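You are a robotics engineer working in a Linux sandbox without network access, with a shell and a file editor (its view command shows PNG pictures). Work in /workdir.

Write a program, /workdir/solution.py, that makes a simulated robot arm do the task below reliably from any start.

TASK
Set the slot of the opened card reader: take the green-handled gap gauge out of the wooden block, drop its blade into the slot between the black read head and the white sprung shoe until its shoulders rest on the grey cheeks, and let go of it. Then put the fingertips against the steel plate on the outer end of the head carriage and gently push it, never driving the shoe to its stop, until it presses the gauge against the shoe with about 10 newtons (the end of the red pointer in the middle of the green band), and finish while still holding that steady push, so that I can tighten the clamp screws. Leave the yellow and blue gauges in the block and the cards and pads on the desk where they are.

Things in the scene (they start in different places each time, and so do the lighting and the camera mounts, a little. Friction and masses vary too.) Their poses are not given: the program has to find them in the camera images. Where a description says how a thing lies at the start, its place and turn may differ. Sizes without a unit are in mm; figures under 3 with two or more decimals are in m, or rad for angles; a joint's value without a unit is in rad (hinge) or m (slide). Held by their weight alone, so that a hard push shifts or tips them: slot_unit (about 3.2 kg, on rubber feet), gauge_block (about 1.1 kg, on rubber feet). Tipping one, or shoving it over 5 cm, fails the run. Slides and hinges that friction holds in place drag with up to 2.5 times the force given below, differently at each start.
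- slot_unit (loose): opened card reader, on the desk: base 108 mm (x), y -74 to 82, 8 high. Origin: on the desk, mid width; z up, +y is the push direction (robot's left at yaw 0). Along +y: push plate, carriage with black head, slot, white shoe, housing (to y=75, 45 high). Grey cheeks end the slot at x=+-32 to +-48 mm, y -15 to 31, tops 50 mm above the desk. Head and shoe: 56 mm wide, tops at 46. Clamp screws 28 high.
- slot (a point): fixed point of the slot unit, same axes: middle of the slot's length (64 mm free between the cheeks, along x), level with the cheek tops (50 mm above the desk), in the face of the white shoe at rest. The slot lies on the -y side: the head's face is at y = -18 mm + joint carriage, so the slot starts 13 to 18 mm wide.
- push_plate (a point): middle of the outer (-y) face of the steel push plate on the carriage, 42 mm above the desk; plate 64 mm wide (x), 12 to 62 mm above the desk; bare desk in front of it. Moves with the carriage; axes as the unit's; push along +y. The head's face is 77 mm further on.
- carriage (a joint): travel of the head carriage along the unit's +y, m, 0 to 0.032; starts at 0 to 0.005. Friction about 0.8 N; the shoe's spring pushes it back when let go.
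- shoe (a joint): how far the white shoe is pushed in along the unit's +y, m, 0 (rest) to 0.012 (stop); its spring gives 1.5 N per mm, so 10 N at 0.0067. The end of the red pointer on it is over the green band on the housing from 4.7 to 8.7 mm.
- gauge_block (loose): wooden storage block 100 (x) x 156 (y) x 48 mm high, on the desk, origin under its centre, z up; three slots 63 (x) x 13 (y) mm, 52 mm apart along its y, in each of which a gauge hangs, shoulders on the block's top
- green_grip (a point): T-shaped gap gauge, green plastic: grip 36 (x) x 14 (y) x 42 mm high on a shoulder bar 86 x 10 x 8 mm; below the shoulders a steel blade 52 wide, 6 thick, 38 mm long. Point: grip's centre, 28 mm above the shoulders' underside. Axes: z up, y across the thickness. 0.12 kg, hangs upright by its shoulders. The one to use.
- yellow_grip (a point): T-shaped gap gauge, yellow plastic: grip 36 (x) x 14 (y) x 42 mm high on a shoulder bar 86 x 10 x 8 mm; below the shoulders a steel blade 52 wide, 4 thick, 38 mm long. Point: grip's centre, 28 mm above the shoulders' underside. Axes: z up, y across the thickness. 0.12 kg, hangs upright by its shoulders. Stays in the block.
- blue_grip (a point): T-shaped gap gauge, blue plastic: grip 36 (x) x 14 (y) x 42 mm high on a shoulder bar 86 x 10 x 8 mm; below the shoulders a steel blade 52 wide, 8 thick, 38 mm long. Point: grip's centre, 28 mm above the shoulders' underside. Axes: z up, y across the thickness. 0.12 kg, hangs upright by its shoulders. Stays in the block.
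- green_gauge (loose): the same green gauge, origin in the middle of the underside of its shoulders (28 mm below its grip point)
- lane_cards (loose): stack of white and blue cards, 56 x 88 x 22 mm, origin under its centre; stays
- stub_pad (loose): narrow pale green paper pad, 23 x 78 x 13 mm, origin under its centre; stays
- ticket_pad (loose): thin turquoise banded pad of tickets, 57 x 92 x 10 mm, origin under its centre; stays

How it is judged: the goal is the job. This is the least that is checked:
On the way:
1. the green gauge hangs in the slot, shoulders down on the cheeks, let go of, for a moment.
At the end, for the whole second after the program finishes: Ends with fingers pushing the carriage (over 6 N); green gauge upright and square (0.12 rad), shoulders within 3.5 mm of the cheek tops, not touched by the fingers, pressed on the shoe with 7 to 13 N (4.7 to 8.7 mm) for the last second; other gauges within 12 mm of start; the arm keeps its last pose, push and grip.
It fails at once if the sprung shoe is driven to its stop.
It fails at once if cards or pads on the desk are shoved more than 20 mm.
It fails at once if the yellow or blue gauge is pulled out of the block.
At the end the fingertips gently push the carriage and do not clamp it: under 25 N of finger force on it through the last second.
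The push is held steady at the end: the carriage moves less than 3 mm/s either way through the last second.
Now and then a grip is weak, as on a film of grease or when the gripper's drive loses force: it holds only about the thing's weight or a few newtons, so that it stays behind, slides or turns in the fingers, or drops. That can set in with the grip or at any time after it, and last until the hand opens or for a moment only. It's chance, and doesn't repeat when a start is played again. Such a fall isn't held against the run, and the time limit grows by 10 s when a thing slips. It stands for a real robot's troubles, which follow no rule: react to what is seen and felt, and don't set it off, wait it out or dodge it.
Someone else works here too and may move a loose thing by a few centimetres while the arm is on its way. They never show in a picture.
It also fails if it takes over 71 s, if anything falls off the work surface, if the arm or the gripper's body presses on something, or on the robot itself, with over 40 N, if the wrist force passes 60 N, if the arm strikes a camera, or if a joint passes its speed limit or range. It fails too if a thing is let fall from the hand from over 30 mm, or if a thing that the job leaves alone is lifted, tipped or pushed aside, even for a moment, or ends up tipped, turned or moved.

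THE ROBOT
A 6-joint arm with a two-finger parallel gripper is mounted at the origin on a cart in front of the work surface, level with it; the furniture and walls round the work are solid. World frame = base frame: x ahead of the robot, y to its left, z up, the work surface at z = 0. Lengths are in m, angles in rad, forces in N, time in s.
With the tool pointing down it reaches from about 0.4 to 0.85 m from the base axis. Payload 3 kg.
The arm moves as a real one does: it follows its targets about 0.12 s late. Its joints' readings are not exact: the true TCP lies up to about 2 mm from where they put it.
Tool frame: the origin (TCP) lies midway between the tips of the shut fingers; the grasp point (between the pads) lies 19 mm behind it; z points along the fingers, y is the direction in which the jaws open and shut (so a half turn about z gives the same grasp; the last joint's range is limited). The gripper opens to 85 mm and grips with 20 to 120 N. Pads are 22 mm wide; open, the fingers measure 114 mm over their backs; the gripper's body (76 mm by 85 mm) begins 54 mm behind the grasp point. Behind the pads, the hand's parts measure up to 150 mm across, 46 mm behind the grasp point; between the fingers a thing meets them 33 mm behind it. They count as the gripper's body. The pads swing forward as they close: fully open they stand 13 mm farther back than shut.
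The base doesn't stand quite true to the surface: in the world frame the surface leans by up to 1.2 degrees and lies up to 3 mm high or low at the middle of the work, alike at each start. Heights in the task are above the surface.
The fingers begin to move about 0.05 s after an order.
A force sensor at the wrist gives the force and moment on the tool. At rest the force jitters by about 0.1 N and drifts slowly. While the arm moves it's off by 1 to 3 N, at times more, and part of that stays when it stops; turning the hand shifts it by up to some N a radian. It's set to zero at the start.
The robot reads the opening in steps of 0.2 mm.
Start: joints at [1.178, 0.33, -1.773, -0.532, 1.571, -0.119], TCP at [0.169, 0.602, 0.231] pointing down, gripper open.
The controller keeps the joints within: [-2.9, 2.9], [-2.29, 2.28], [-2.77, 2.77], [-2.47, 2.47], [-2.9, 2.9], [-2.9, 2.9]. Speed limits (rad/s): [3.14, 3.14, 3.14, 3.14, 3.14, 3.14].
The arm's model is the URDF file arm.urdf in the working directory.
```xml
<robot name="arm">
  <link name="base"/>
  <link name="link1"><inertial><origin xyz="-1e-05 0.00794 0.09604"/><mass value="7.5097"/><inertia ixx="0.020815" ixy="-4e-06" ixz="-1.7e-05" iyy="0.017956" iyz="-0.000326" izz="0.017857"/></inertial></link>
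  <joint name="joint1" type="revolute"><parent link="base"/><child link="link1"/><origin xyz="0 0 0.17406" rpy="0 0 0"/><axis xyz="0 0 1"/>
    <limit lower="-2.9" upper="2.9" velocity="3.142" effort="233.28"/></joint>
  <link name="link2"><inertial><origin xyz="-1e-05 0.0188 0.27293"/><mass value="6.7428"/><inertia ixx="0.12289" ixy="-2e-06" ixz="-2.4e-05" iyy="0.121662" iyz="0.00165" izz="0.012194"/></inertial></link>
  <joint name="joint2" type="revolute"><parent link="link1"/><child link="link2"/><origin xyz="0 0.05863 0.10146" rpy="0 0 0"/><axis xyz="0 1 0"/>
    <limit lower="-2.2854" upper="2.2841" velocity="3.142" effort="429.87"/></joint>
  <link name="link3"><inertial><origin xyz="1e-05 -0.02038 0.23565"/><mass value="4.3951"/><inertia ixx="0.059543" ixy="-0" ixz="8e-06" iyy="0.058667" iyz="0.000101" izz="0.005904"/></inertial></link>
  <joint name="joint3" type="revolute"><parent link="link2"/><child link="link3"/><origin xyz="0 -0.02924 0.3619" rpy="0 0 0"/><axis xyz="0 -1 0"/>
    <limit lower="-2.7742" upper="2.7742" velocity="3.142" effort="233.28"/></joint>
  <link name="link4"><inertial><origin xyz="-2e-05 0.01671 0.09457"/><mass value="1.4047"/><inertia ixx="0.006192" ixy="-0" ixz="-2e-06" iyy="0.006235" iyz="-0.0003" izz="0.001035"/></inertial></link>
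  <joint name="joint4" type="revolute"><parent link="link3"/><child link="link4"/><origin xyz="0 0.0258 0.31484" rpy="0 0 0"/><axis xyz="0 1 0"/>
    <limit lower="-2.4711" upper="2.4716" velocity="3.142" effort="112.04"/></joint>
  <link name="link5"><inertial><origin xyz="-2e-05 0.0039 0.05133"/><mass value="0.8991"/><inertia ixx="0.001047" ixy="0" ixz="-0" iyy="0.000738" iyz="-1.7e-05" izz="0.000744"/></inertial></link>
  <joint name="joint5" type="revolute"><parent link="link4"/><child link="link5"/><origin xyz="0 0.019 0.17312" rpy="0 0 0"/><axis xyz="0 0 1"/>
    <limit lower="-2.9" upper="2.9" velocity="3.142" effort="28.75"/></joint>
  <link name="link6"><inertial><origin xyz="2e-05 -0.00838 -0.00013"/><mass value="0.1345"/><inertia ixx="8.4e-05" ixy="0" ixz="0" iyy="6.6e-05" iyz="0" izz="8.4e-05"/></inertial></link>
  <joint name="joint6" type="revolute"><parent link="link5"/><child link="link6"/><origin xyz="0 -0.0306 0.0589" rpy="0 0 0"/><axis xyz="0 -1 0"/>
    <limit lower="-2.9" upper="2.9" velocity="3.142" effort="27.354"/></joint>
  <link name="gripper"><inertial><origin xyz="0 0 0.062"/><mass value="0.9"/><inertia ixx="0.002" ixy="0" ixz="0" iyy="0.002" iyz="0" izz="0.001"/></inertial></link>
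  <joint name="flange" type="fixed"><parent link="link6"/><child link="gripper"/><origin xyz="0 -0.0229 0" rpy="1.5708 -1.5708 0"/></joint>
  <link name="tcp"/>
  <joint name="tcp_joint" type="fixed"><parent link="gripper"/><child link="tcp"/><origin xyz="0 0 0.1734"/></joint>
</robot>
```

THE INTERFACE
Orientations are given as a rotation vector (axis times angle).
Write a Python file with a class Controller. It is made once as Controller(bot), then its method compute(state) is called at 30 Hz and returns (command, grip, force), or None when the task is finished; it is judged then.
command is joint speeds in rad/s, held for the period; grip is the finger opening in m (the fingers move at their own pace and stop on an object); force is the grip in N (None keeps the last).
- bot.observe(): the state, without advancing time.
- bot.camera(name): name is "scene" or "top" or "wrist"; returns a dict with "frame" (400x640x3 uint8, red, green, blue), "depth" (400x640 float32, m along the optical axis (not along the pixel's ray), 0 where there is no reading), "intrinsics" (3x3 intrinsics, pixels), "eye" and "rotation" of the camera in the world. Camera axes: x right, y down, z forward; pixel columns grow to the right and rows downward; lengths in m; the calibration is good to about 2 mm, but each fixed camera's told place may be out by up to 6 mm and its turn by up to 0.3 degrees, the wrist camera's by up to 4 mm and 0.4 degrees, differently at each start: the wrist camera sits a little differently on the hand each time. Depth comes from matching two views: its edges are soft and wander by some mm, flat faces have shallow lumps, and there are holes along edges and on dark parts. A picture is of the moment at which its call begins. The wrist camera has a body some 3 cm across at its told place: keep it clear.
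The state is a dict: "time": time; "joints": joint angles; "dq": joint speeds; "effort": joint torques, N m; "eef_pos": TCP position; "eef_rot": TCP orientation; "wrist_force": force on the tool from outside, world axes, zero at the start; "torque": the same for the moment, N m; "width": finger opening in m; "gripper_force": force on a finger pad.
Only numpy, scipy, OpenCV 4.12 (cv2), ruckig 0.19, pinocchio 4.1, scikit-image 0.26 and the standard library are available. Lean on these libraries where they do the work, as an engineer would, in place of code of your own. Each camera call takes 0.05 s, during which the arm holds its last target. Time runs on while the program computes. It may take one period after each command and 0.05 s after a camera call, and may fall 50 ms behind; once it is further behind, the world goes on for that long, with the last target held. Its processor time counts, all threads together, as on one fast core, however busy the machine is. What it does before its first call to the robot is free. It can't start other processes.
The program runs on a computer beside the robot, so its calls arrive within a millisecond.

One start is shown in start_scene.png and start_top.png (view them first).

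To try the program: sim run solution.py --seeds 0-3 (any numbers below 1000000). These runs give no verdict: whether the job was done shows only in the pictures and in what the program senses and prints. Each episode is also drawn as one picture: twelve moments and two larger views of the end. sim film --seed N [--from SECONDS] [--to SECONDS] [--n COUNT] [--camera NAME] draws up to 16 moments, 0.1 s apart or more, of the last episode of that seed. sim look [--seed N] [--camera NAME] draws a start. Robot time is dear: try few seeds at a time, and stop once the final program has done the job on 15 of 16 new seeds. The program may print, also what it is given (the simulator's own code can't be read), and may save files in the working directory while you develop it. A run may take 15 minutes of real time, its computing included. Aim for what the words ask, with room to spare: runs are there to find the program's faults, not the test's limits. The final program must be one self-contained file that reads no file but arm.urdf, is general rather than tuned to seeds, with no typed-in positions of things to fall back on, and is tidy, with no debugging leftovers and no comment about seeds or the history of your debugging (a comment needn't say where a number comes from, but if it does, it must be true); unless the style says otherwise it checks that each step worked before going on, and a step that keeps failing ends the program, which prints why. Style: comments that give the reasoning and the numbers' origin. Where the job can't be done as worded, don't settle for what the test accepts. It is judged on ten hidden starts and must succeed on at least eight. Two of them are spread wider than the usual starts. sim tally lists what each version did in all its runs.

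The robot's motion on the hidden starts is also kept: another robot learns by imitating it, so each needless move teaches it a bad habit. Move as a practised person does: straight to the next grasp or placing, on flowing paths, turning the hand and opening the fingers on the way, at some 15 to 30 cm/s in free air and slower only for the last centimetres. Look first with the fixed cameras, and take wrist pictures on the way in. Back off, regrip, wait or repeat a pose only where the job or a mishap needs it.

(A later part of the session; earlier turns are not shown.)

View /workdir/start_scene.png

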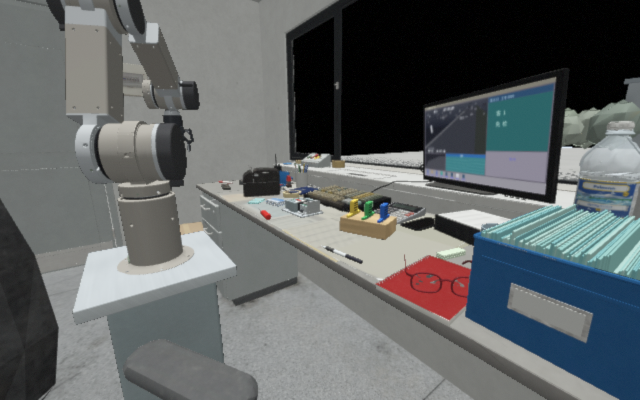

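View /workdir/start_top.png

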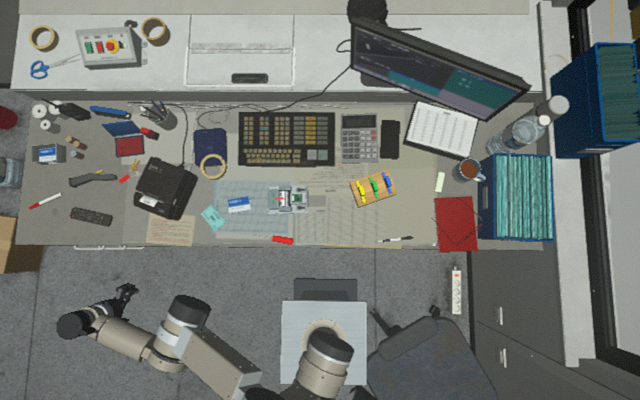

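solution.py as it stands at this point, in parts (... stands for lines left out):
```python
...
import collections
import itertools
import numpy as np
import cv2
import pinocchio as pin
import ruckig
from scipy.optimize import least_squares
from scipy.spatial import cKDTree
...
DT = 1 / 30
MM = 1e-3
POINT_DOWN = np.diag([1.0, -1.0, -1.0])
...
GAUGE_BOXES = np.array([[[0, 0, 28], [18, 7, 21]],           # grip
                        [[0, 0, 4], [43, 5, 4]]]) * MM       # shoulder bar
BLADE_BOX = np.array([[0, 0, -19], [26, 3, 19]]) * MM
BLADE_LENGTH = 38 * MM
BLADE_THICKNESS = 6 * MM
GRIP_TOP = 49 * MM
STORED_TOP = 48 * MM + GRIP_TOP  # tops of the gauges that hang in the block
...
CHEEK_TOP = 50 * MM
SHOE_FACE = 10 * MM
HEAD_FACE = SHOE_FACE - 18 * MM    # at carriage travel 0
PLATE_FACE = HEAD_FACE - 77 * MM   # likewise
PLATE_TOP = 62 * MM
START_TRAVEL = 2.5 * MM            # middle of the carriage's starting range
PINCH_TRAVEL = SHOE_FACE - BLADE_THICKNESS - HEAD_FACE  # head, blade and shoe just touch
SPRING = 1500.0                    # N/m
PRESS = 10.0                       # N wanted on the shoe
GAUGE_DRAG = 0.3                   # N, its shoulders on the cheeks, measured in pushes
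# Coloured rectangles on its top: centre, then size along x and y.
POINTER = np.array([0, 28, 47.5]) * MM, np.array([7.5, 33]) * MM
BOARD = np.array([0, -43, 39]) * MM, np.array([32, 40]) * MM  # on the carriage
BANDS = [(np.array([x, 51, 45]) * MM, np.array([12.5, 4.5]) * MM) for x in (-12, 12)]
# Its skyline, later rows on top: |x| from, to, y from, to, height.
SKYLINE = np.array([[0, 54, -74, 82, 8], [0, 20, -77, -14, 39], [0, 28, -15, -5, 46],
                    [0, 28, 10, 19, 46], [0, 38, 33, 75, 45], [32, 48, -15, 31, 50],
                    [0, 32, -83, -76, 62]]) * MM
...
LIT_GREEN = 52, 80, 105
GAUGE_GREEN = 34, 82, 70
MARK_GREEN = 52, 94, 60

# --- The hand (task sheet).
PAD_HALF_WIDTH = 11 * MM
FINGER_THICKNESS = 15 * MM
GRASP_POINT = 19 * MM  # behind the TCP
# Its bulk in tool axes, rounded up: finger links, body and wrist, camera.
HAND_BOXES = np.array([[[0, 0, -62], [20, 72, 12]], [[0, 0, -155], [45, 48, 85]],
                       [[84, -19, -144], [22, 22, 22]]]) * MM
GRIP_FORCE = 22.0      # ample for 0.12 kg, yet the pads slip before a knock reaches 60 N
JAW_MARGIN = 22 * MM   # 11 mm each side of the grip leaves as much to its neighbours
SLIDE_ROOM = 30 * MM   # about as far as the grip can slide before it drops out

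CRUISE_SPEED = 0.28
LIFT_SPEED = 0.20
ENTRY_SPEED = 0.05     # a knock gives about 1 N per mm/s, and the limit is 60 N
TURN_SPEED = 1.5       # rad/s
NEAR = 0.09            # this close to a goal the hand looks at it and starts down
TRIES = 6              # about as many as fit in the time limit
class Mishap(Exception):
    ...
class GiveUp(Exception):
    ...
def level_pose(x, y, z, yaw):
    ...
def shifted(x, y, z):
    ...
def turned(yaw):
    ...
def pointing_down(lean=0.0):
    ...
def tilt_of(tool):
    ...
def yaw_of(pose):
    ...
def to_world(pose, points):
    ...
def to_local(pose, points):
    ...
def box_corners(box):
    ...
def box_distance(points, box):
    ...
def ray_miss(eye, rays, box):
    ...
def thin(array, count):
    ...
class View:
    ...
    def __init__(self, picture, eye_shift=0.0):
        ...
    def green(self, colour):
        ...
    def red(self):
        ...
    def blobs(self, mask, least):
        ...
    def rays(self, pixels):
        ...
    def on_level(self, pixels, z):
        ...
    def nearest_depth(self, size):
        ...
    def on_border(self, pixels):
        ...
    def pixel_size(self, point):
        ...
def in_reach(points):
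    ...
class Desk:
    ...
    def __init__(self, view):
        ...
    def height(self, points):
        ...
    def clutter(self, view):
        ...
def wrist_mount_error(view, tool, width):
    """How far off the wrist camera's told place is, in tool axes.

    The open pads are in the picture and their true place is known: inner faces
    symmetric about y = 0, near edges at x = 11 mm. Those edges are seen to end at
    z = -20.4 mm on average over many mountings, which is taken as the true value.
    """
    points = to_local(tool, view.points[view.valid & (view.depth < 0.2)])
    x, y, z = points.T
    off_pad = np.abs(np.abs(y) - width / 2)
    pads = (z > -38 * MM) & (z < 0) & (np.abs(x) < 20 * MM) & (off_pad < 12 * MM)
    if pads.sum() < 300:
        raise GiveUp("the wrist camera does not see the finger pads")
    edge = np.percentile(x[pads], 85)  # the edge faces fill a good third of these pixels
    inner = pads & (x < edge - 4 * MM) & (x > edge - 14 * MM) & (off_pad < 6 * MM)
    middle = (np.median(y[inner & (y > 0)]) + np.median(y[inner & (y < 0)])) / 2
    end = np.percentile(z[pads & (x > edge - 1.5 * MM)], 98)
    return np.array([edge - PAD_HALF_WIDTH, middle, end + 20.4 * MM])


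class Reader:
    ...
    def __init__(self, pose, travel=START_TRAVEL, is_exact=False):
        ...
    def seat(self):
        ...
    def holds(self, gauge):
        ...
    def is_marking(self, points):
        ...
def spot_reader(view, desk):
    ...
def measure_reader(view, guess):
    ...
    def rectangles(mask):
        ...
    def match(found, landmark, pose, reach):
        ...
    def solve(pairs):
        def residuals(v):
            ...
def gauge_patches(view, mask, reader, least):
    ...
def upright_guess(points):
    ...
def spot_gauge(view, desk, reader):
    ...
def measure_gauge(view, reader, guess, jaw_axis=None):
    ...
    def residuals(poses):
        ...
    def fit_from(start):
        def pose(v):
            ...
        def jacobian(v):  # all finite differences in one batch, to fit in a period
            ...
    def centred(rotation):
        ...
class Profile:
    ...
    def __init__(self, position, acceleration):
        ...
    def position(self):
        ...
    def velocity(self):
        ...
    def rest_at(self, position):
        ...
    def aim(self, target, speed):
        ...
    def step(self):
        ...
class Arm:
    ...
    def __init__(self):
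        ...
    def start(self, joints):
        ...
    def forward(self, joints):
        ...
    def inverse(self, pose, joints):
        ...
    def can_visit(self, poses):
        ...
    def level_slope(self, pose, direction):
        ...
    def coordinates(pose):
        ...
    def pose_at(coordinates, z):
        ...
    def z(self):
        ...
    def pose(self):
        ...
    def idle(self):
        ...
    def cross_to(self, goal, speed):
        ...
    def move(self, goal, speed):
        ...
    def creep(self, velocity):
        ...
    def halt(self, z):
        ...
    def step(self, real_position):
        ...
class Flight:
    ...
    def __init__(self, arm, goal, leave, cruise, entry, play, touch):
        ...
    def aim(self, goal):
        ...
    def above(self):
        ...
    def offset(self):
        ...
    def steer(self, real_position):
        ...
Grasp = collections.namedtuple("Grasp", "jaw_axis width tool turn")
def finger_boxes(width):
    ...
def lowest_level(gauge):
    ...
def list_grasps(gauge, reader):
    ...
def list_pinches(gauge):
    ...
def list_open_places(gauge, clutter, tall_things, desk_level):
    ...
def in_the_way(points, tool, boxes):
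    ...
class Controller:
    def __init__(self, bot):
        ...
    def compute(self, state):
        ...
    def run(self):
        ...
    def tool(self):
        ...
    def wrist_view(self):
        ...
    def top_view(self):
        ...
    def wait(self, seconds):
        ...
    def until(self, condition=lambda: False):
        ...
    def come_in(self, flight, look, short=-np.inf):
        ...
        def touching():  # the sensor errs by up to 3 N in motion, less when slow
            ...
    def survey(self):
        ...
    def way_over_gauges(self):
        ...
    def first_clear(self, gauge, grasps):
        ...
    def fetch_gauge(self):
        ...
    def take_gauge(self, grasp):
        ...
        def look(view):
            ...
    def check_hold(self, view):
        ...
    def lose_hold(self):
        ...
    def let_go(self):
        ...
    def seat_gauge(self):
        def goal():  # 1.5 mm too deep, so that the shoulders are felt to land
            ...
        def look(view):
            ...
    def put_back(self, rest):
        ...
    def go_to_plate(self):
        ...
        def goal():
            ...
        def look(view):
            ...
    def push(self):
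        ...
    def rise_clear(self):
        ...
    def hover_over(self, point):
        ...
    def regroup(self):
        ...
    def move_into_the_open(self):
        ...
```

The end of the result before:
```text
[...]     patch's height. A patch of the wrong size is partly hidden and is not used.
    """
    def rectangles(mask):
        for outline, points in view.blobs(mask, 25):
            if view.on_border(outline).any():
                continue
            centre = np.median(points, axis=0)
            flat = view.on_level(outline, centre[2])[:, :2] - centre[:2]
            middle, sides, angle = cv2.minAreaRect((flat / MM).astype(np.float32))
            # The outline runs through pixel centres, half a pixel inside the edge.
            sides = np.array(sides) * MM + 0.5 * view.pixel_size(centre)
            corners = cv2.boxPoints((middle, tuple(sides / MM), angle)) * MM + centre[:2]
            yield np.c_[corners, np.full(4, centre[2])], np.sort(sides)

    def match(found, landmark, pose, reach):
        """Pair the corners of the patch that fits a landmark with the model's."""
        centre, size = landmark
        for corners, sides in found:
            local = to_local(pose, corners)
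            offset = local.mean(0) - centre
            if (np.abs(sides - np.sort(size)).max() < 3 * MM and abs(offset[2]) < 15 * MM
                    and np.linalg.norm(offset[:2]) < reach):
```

```bash
cd /workdir; python3 - <<'E'
s=open('solution.py').read()
def rep(a,b):
    global s
    assert s.count(a)==1,(a,s.count(a));s=s.replace(a,b)
rep("# the edge faces fill a good third of these pixels","# the edge faces are the pads' greatest x")
rep("# Its bulk in tool axes, rounded up: finger links, body and wrist, camera.","# Its bulk in tool axes, roughly: finger links, body and wrist, the camera at its told place.")
rep("# Coloured rectangles on its top:","# Coloured rectangles on the reader's top:")
open('solution.py','w').write(s)
E
grep -n -i 'debug\|seed' solution.py; sim run solution.py --seeds 1000-1015 | tee dev/final.txt | grep -v 'printed'
```

```text
seed 1000: ran (16.62 s)
  peaks (forces smoothed over 0.04 s; joint_speed as a share of its limit): {'wrist_N': 16.83, 'joint_speed': 0.53}; upsets: ['slot_unit was moved 30 mm at 1.9 s']
    Holding 10.1 N on the shoe, about 5.2 mm of its travel.
seed 1001: ran (16.32 s)
  peaks (forces smoothed over 0.04 s; joint_speed as a share of its limit): {'wrist_N': 17.78, 'joint_speed': 0.52}; upsets: ['slot_unit was moved 31 mm at 3.1 s']
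    Holding 9.9 N on the shoe, about 6.4 mm of its travel.
seed 1002: ran (17.65 s)
  peaks (forces smoothed over 0.04 s; joint_speed as a share of its limit): {'wrist_N': 15.3, 'joint_speed': 0.53}
    Holding 9.9 N on the shoe, about 6.7 mm of its travel.
seed 1003: ran (17.12 s, 0.07 s of it while the program computed)
  peaks (forces smoothed over 0.04 s; joint_speed as a share of its limit): {'wrist_N': 16.6, 'joint_speed': 0.53}; upsets: ['slot_unit was moved 34 mm at 2.0 s']
    Holding 10.0 N on the shoe, about 5.8 mm of its travel.
seed 1004: ran (16.75 s)
  peaks (forces smoothed over 0.04 s; joint_speed as a share of its limit): {'wrist_N': 15.56, 'joint_speed': 0.53}; upsets: ['slot_unit was moved 32 mm at 2.5 s']
    Holding 9.9 N on the shoe, about 6.2 mm of its travel.
seed 1005: ran (20.93 s)
  peaks (forces smoothed over 0.04 s; joint_speed as a share of its limit): {'wrist_N': 16.14, 'joint_speed': 0.53}
    At 7.1 s the grip was weak, so the gauge was put back.
    Holding 9.8 N on the shoe, about 6.0 mm of its travel.
seed 1006: ran (17.05 s)
  peaks (forces smoothed over 0.04 s; joint_speed as a share of its limit): {'wrist_N': 16.68, 'joint_speed': 0.53}; upsets: ['slot_unit was moved 27 mm at 7.6 s']
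    Holding 10.1 N on the shoe, about 4.8 mm of its travel.
seed 1007: ran (17.25 s)
  peaks (forces smoothed over 0.04 s; joint_speed as a share of its limit): {'wrist_N': 16.82, 'joint_speed': 0.52}; upsets: ['slot_unit was moved 19 mm at 1.8 s']
    Holding 10.3 N on the shoe, about 5.8 mm of its travel.
seed 1008: ran (16.95 s)
  peaks (forces smoothed over 0.04 s; joint_speed as a share of its limit): {'wrist_N': 15.71, 'joint_speed': 0.53}; upsets: ['slot_unit was moved 19 mm at 2.1 s']
    Holding 9.8 N on the shoe, about 5.7 mm of its travel.
seed 1009: ran (16.62 s)
  peaks (forces smoothed over 0.04 s; joint_speed as a share of its limit): {'wrist_N': 15.75, 'joint_speed': 0.53}; upsets: ['slot_unit was moved 32 mm at 2.3 s']
    Holding 9.8 N on the shoe, about 5.9 mm of its travel.
seed 1010: ran (17.65 s)
  peaks (forces smoothed over 0.04 s; joint_speed as a share of its limit): {'wrist_N': 15.97, 'joint_speed': 0.53}
    Holding 9.9 N on the shoe, about 6.0 mm of its travel.
seed 1011: ran (16.68 s)
  peaks (forces smoothed over 0.04 s; joint_speed as a share of its limit): {'wrist_N': 14.86, 'joint_speed': 0.54}; upsets: ['slot_unit was moved 32 mm at 2.4 s']
    Holding 9.8 N on the shoe, about 5.6 mm of its travel.
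seed 1012: ran (16.25 s)
  peaks (forces smoothed over 0.04 s; joint_speed as a share of its limit): {'wrist_N': 18.21, 'joint_speed': 0.53}
    Holding 10.0 N on the shoe, about 5.5 mm of its travel.
seed 1013: ran (16.28 s)
  peaks (forces smoothed over 0.04 s; joint_speed as a share of its limit): {'wrist_N': 15.1, 'joint_speed': 0.53}; upsets: ['slot_unit was moved 30 mm at 2.8 s']
    Holding 9.9 N on the shoe, about 5.3 mm of its travel.
seed 1014: ran (17.32 s)
  peaks (forces smoothed over 0.04 s; joint_speed as a share of its limit): {'wrist_N': 16.98, 'joint_speed': 0.53}
    Holding 10.0 N on the shoe, about 5.8 mm of its travel.
seed 1015: ran (16.62 s)
  peaks (forces smoothed over 0.04 s; joint_speed as a share of its limit): {'wrist_N': 17.74, 'joint_speed': 0.52}; upsets: ['slot_unit was moved 29 mm at 7.2 s']
    Holding 10.1 N on the shoe, about 5.8 mm of its travel.
seed 1000 drawn, picture: /workdir/pics/film_79_1000.png
seed 1001 drawn, picture: /workdir/pics/film_79_1001.png
seed 1002 drawn, picture: /workdir/pics/film_79_1002.png
seed 1003 drawn, picture: /workdir/pics/film_79_1003.png
seed 1004 drawn, picture: /workdir/pics/film_79_1004.png
seed 1005 drawn, picture: /workdir/pics/film_79_1005.png
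seed 1006 drawn, picture: /workdir/pics/film_79_1006.png
seed 1007 drawn, picture: /workdir/pics/film_79_1007.png
seed 1008 drawn, picture: /workdir/pics/film_79_1008.png
seed 1009 drawn, picture: /workdir/pics/film_79_1009.png
seed 1010 drawn, picture: /workdir/pics/film_79_1010.png
seed 1011 drawn, picture: /workdir/pics/film_79_1011.png
seed 1012 drawn, picture: /workdir/pics/film_79_1012.png
seed 1013 drawn, picture: /workdir/pics/film_79_1013.png
seed 1014 drawn, picture: /workdir/pics/film_79_1014.png
seed 1015 drawn, picture: /workdir/pics/film_79_1015.png
16 run
```

```bash
cd /workdir; python3 - <<'E'
import cv2,numpy as np,glob,pickle
from scipy.optimize import least_squares
ims=[cv2.imread(f'pics/film_79_{s}.png') for s in range(1000,1016)]
t=[cv2.resize(i[675:,:600],(400,300),interpolation=cv2.INTER_AREA) for i in ims]
cv2.imwrite('pics/ends.png',np.vstack([np.hstack(t[k:k+4]) for k in range(0,16,4)]))
out=[]
for f in sorted(glob.glob('data/run*')):
    if f<'data/run_1799220160000':continue
    d=pickle.load(open(f,'rb'));L=d['log'][-100:];g=np.array([2*l[0]['gripper_force'] for l in L])
    if g[-1]<9 or L[-1][0]['width']>.002:continue
    y=np.array([l[0]['eef_pos'] for l in L])@d['reader'][0][:3,1]*1e3;y-=y[-1];m=(g>.3)&(y>-12)
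    r=least_squares(lambda v:v[0]+v[1]*np.maximum(0,y[m]-v[2])-g[m],[2,1.5,-6],loss='soft_l1',f_scale=.2).x
    out.append([-r[2],r[1],np.ptp(y[-12:])/.4])
o=np.array(out);print(len(o),'travel, N/mm, mm/s: min',o.min(0).round(2),'max',o.max(0).round(2))
E
sim tally | tail -8; cmp <(head -c $(stat -c%s solution.py) solution.py) solution.py && wc -l solution.py
```

View /workdir/pics/ends.png

View /workdir/pics/film_79_1005.png

```text
25 travel, N/mm, mm/s: min [6.66 1.42 0.01] max [7.42 1.55 0.05]
version 7, dev/dbg.py: 2 runs, on seeds 0-1; peak wrist force 18 N, highest fall 667 mm, largest shift of a thing to be left alone 0 mm
version 8, dev/dbg.py: 10 runs, on seeds 15-24; peak wrist force 18 N, highest fall 0 mm, largest shift of a thing to be left alone 0 mm
version 9, dev/dbg.py: 6 runs, on seeds 25-30; peak wrist force 22 N, highest fall 80 mm, largest shift of a thing to be left alone 0 mm
version 10, dev/dbg.py: 3 runs, on seeds 31-33; peak wrist force 17 N, highest fall 19 mm, largest shift of a thing to be left alone 0 mm
version 11, dev/dbg.py: 5 runs, on seeds 29,34-37; peak wrist force 16 N, highest fall 92 mm, largest shift of a thing to be left alone 0 mm
version 12, dev/dbg.py: 4 runs, on seeds 29,34-35,37; peak wrist force 46 N, highest fall 89 mm, largest shift of a thing to be left alone 0 mm
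version 13, dev/dbg.py: 4 runs, on seeds 29,38-40; peak wrist force 36 N, highest fall 72 mm, largest shift of a thing to be left alone 0 mm
version 14, solution.py as it stands: 16 runs, on seeds 1000-1015; peak wrist force 18 N, highest fall 0 mm, largest shift of a thing to be left alone 1 mm
1227 solution.py
```

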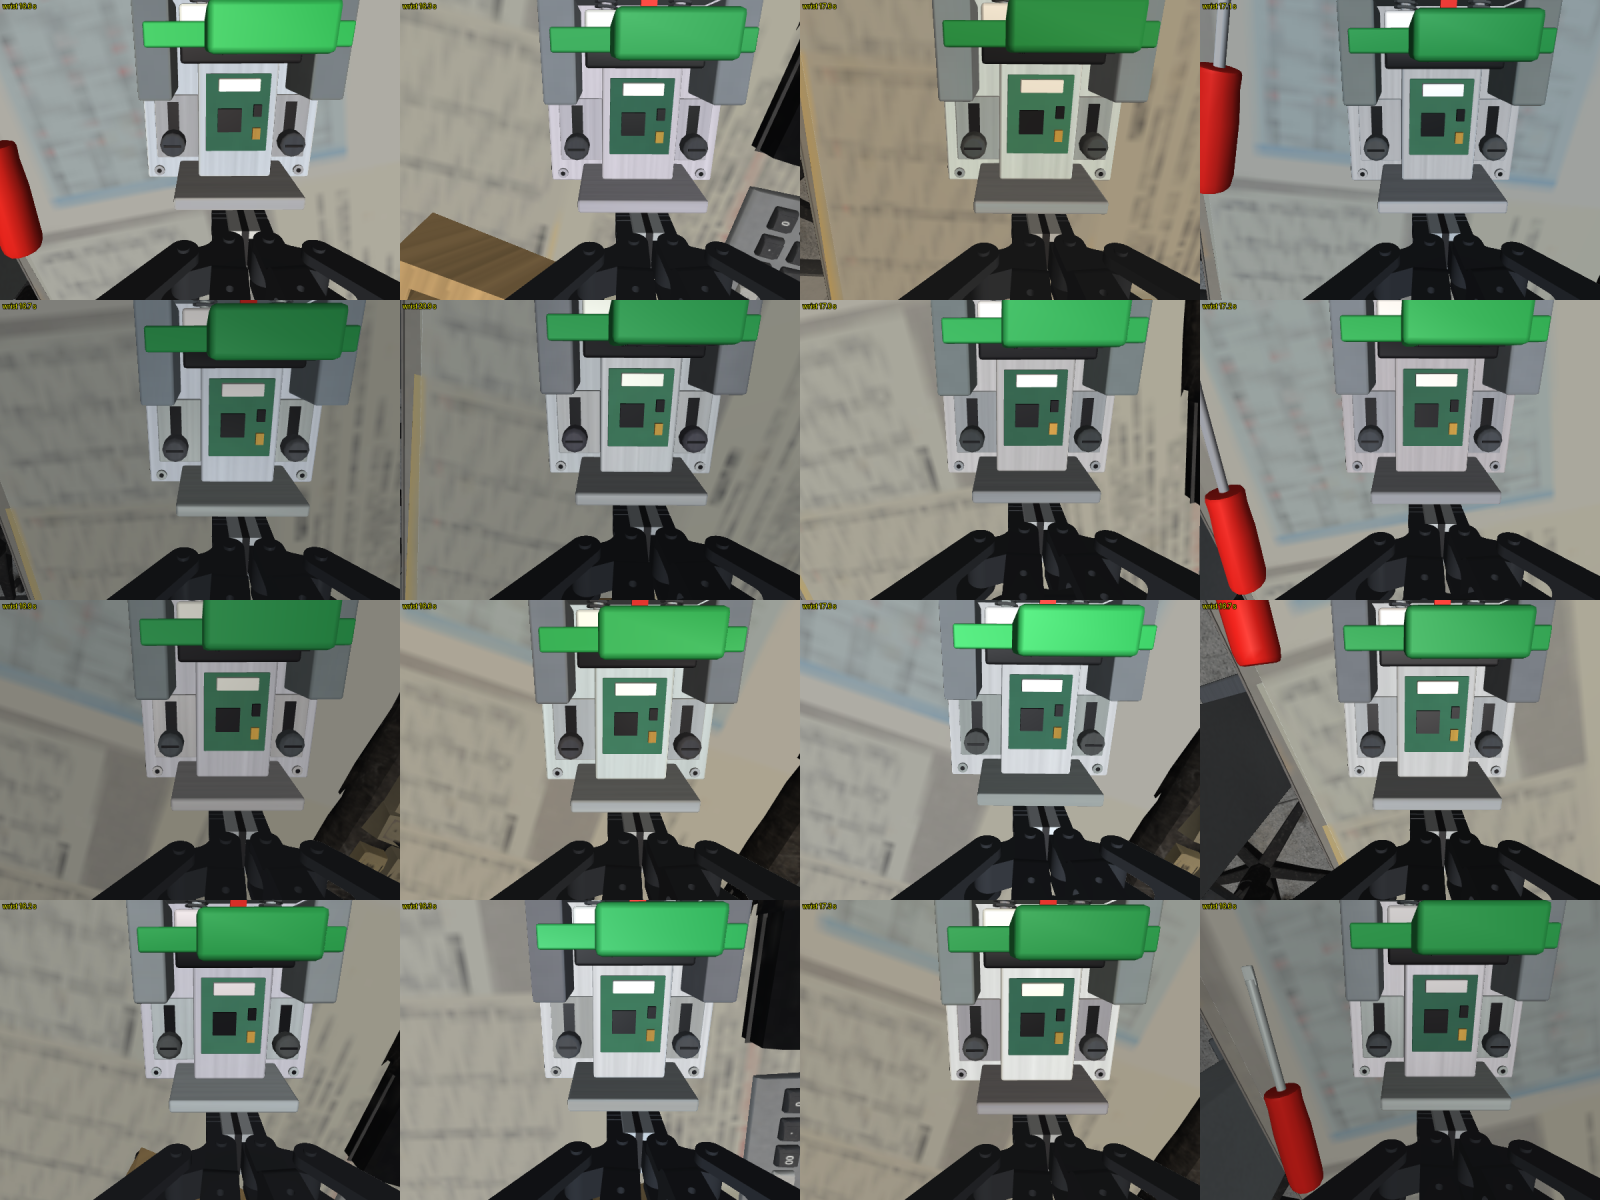

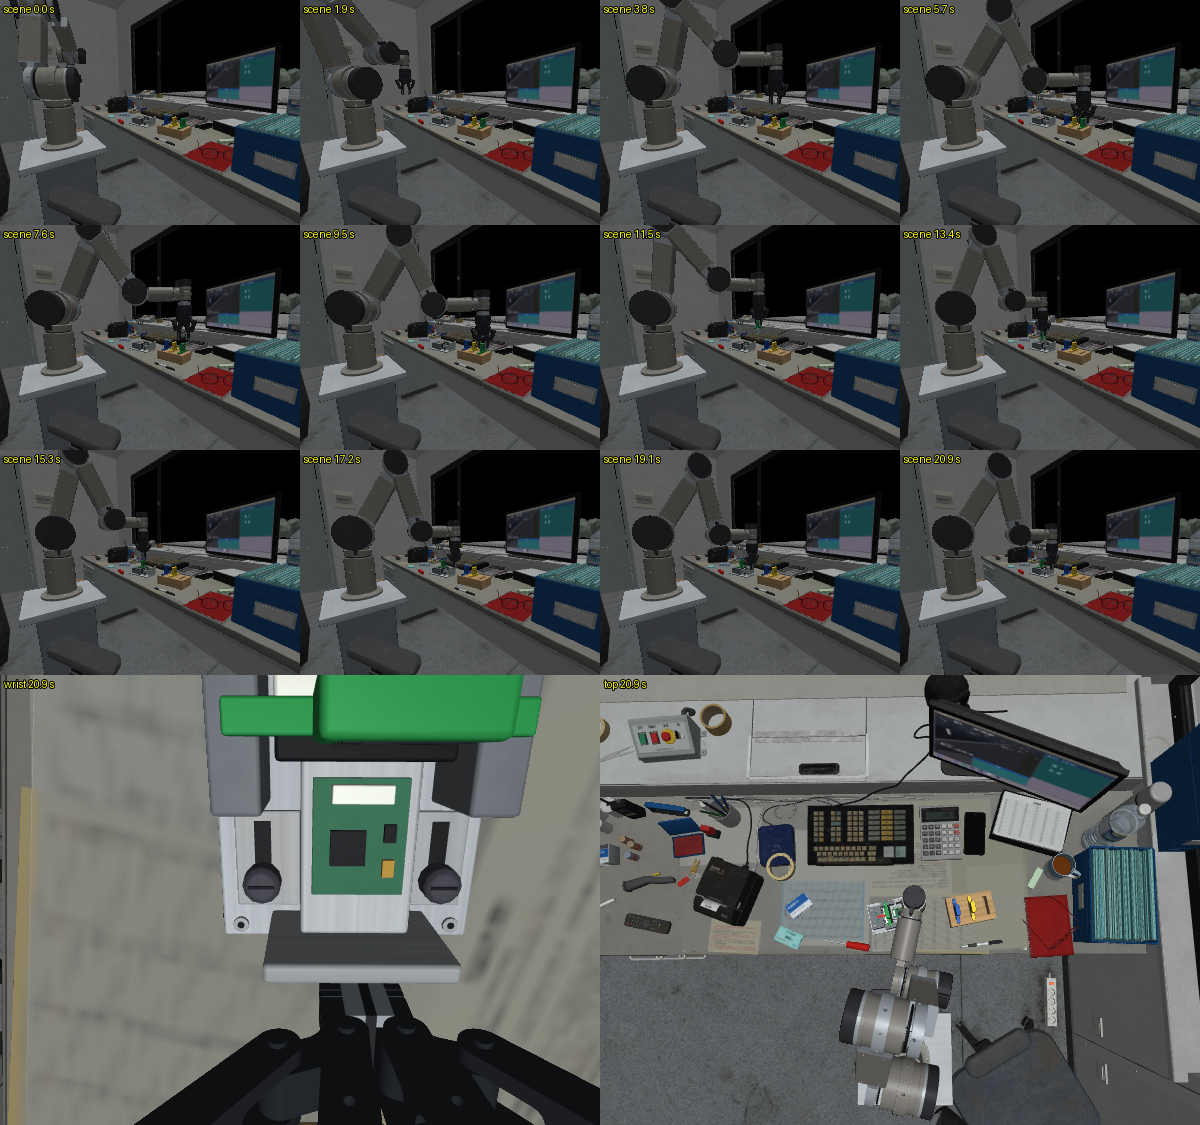

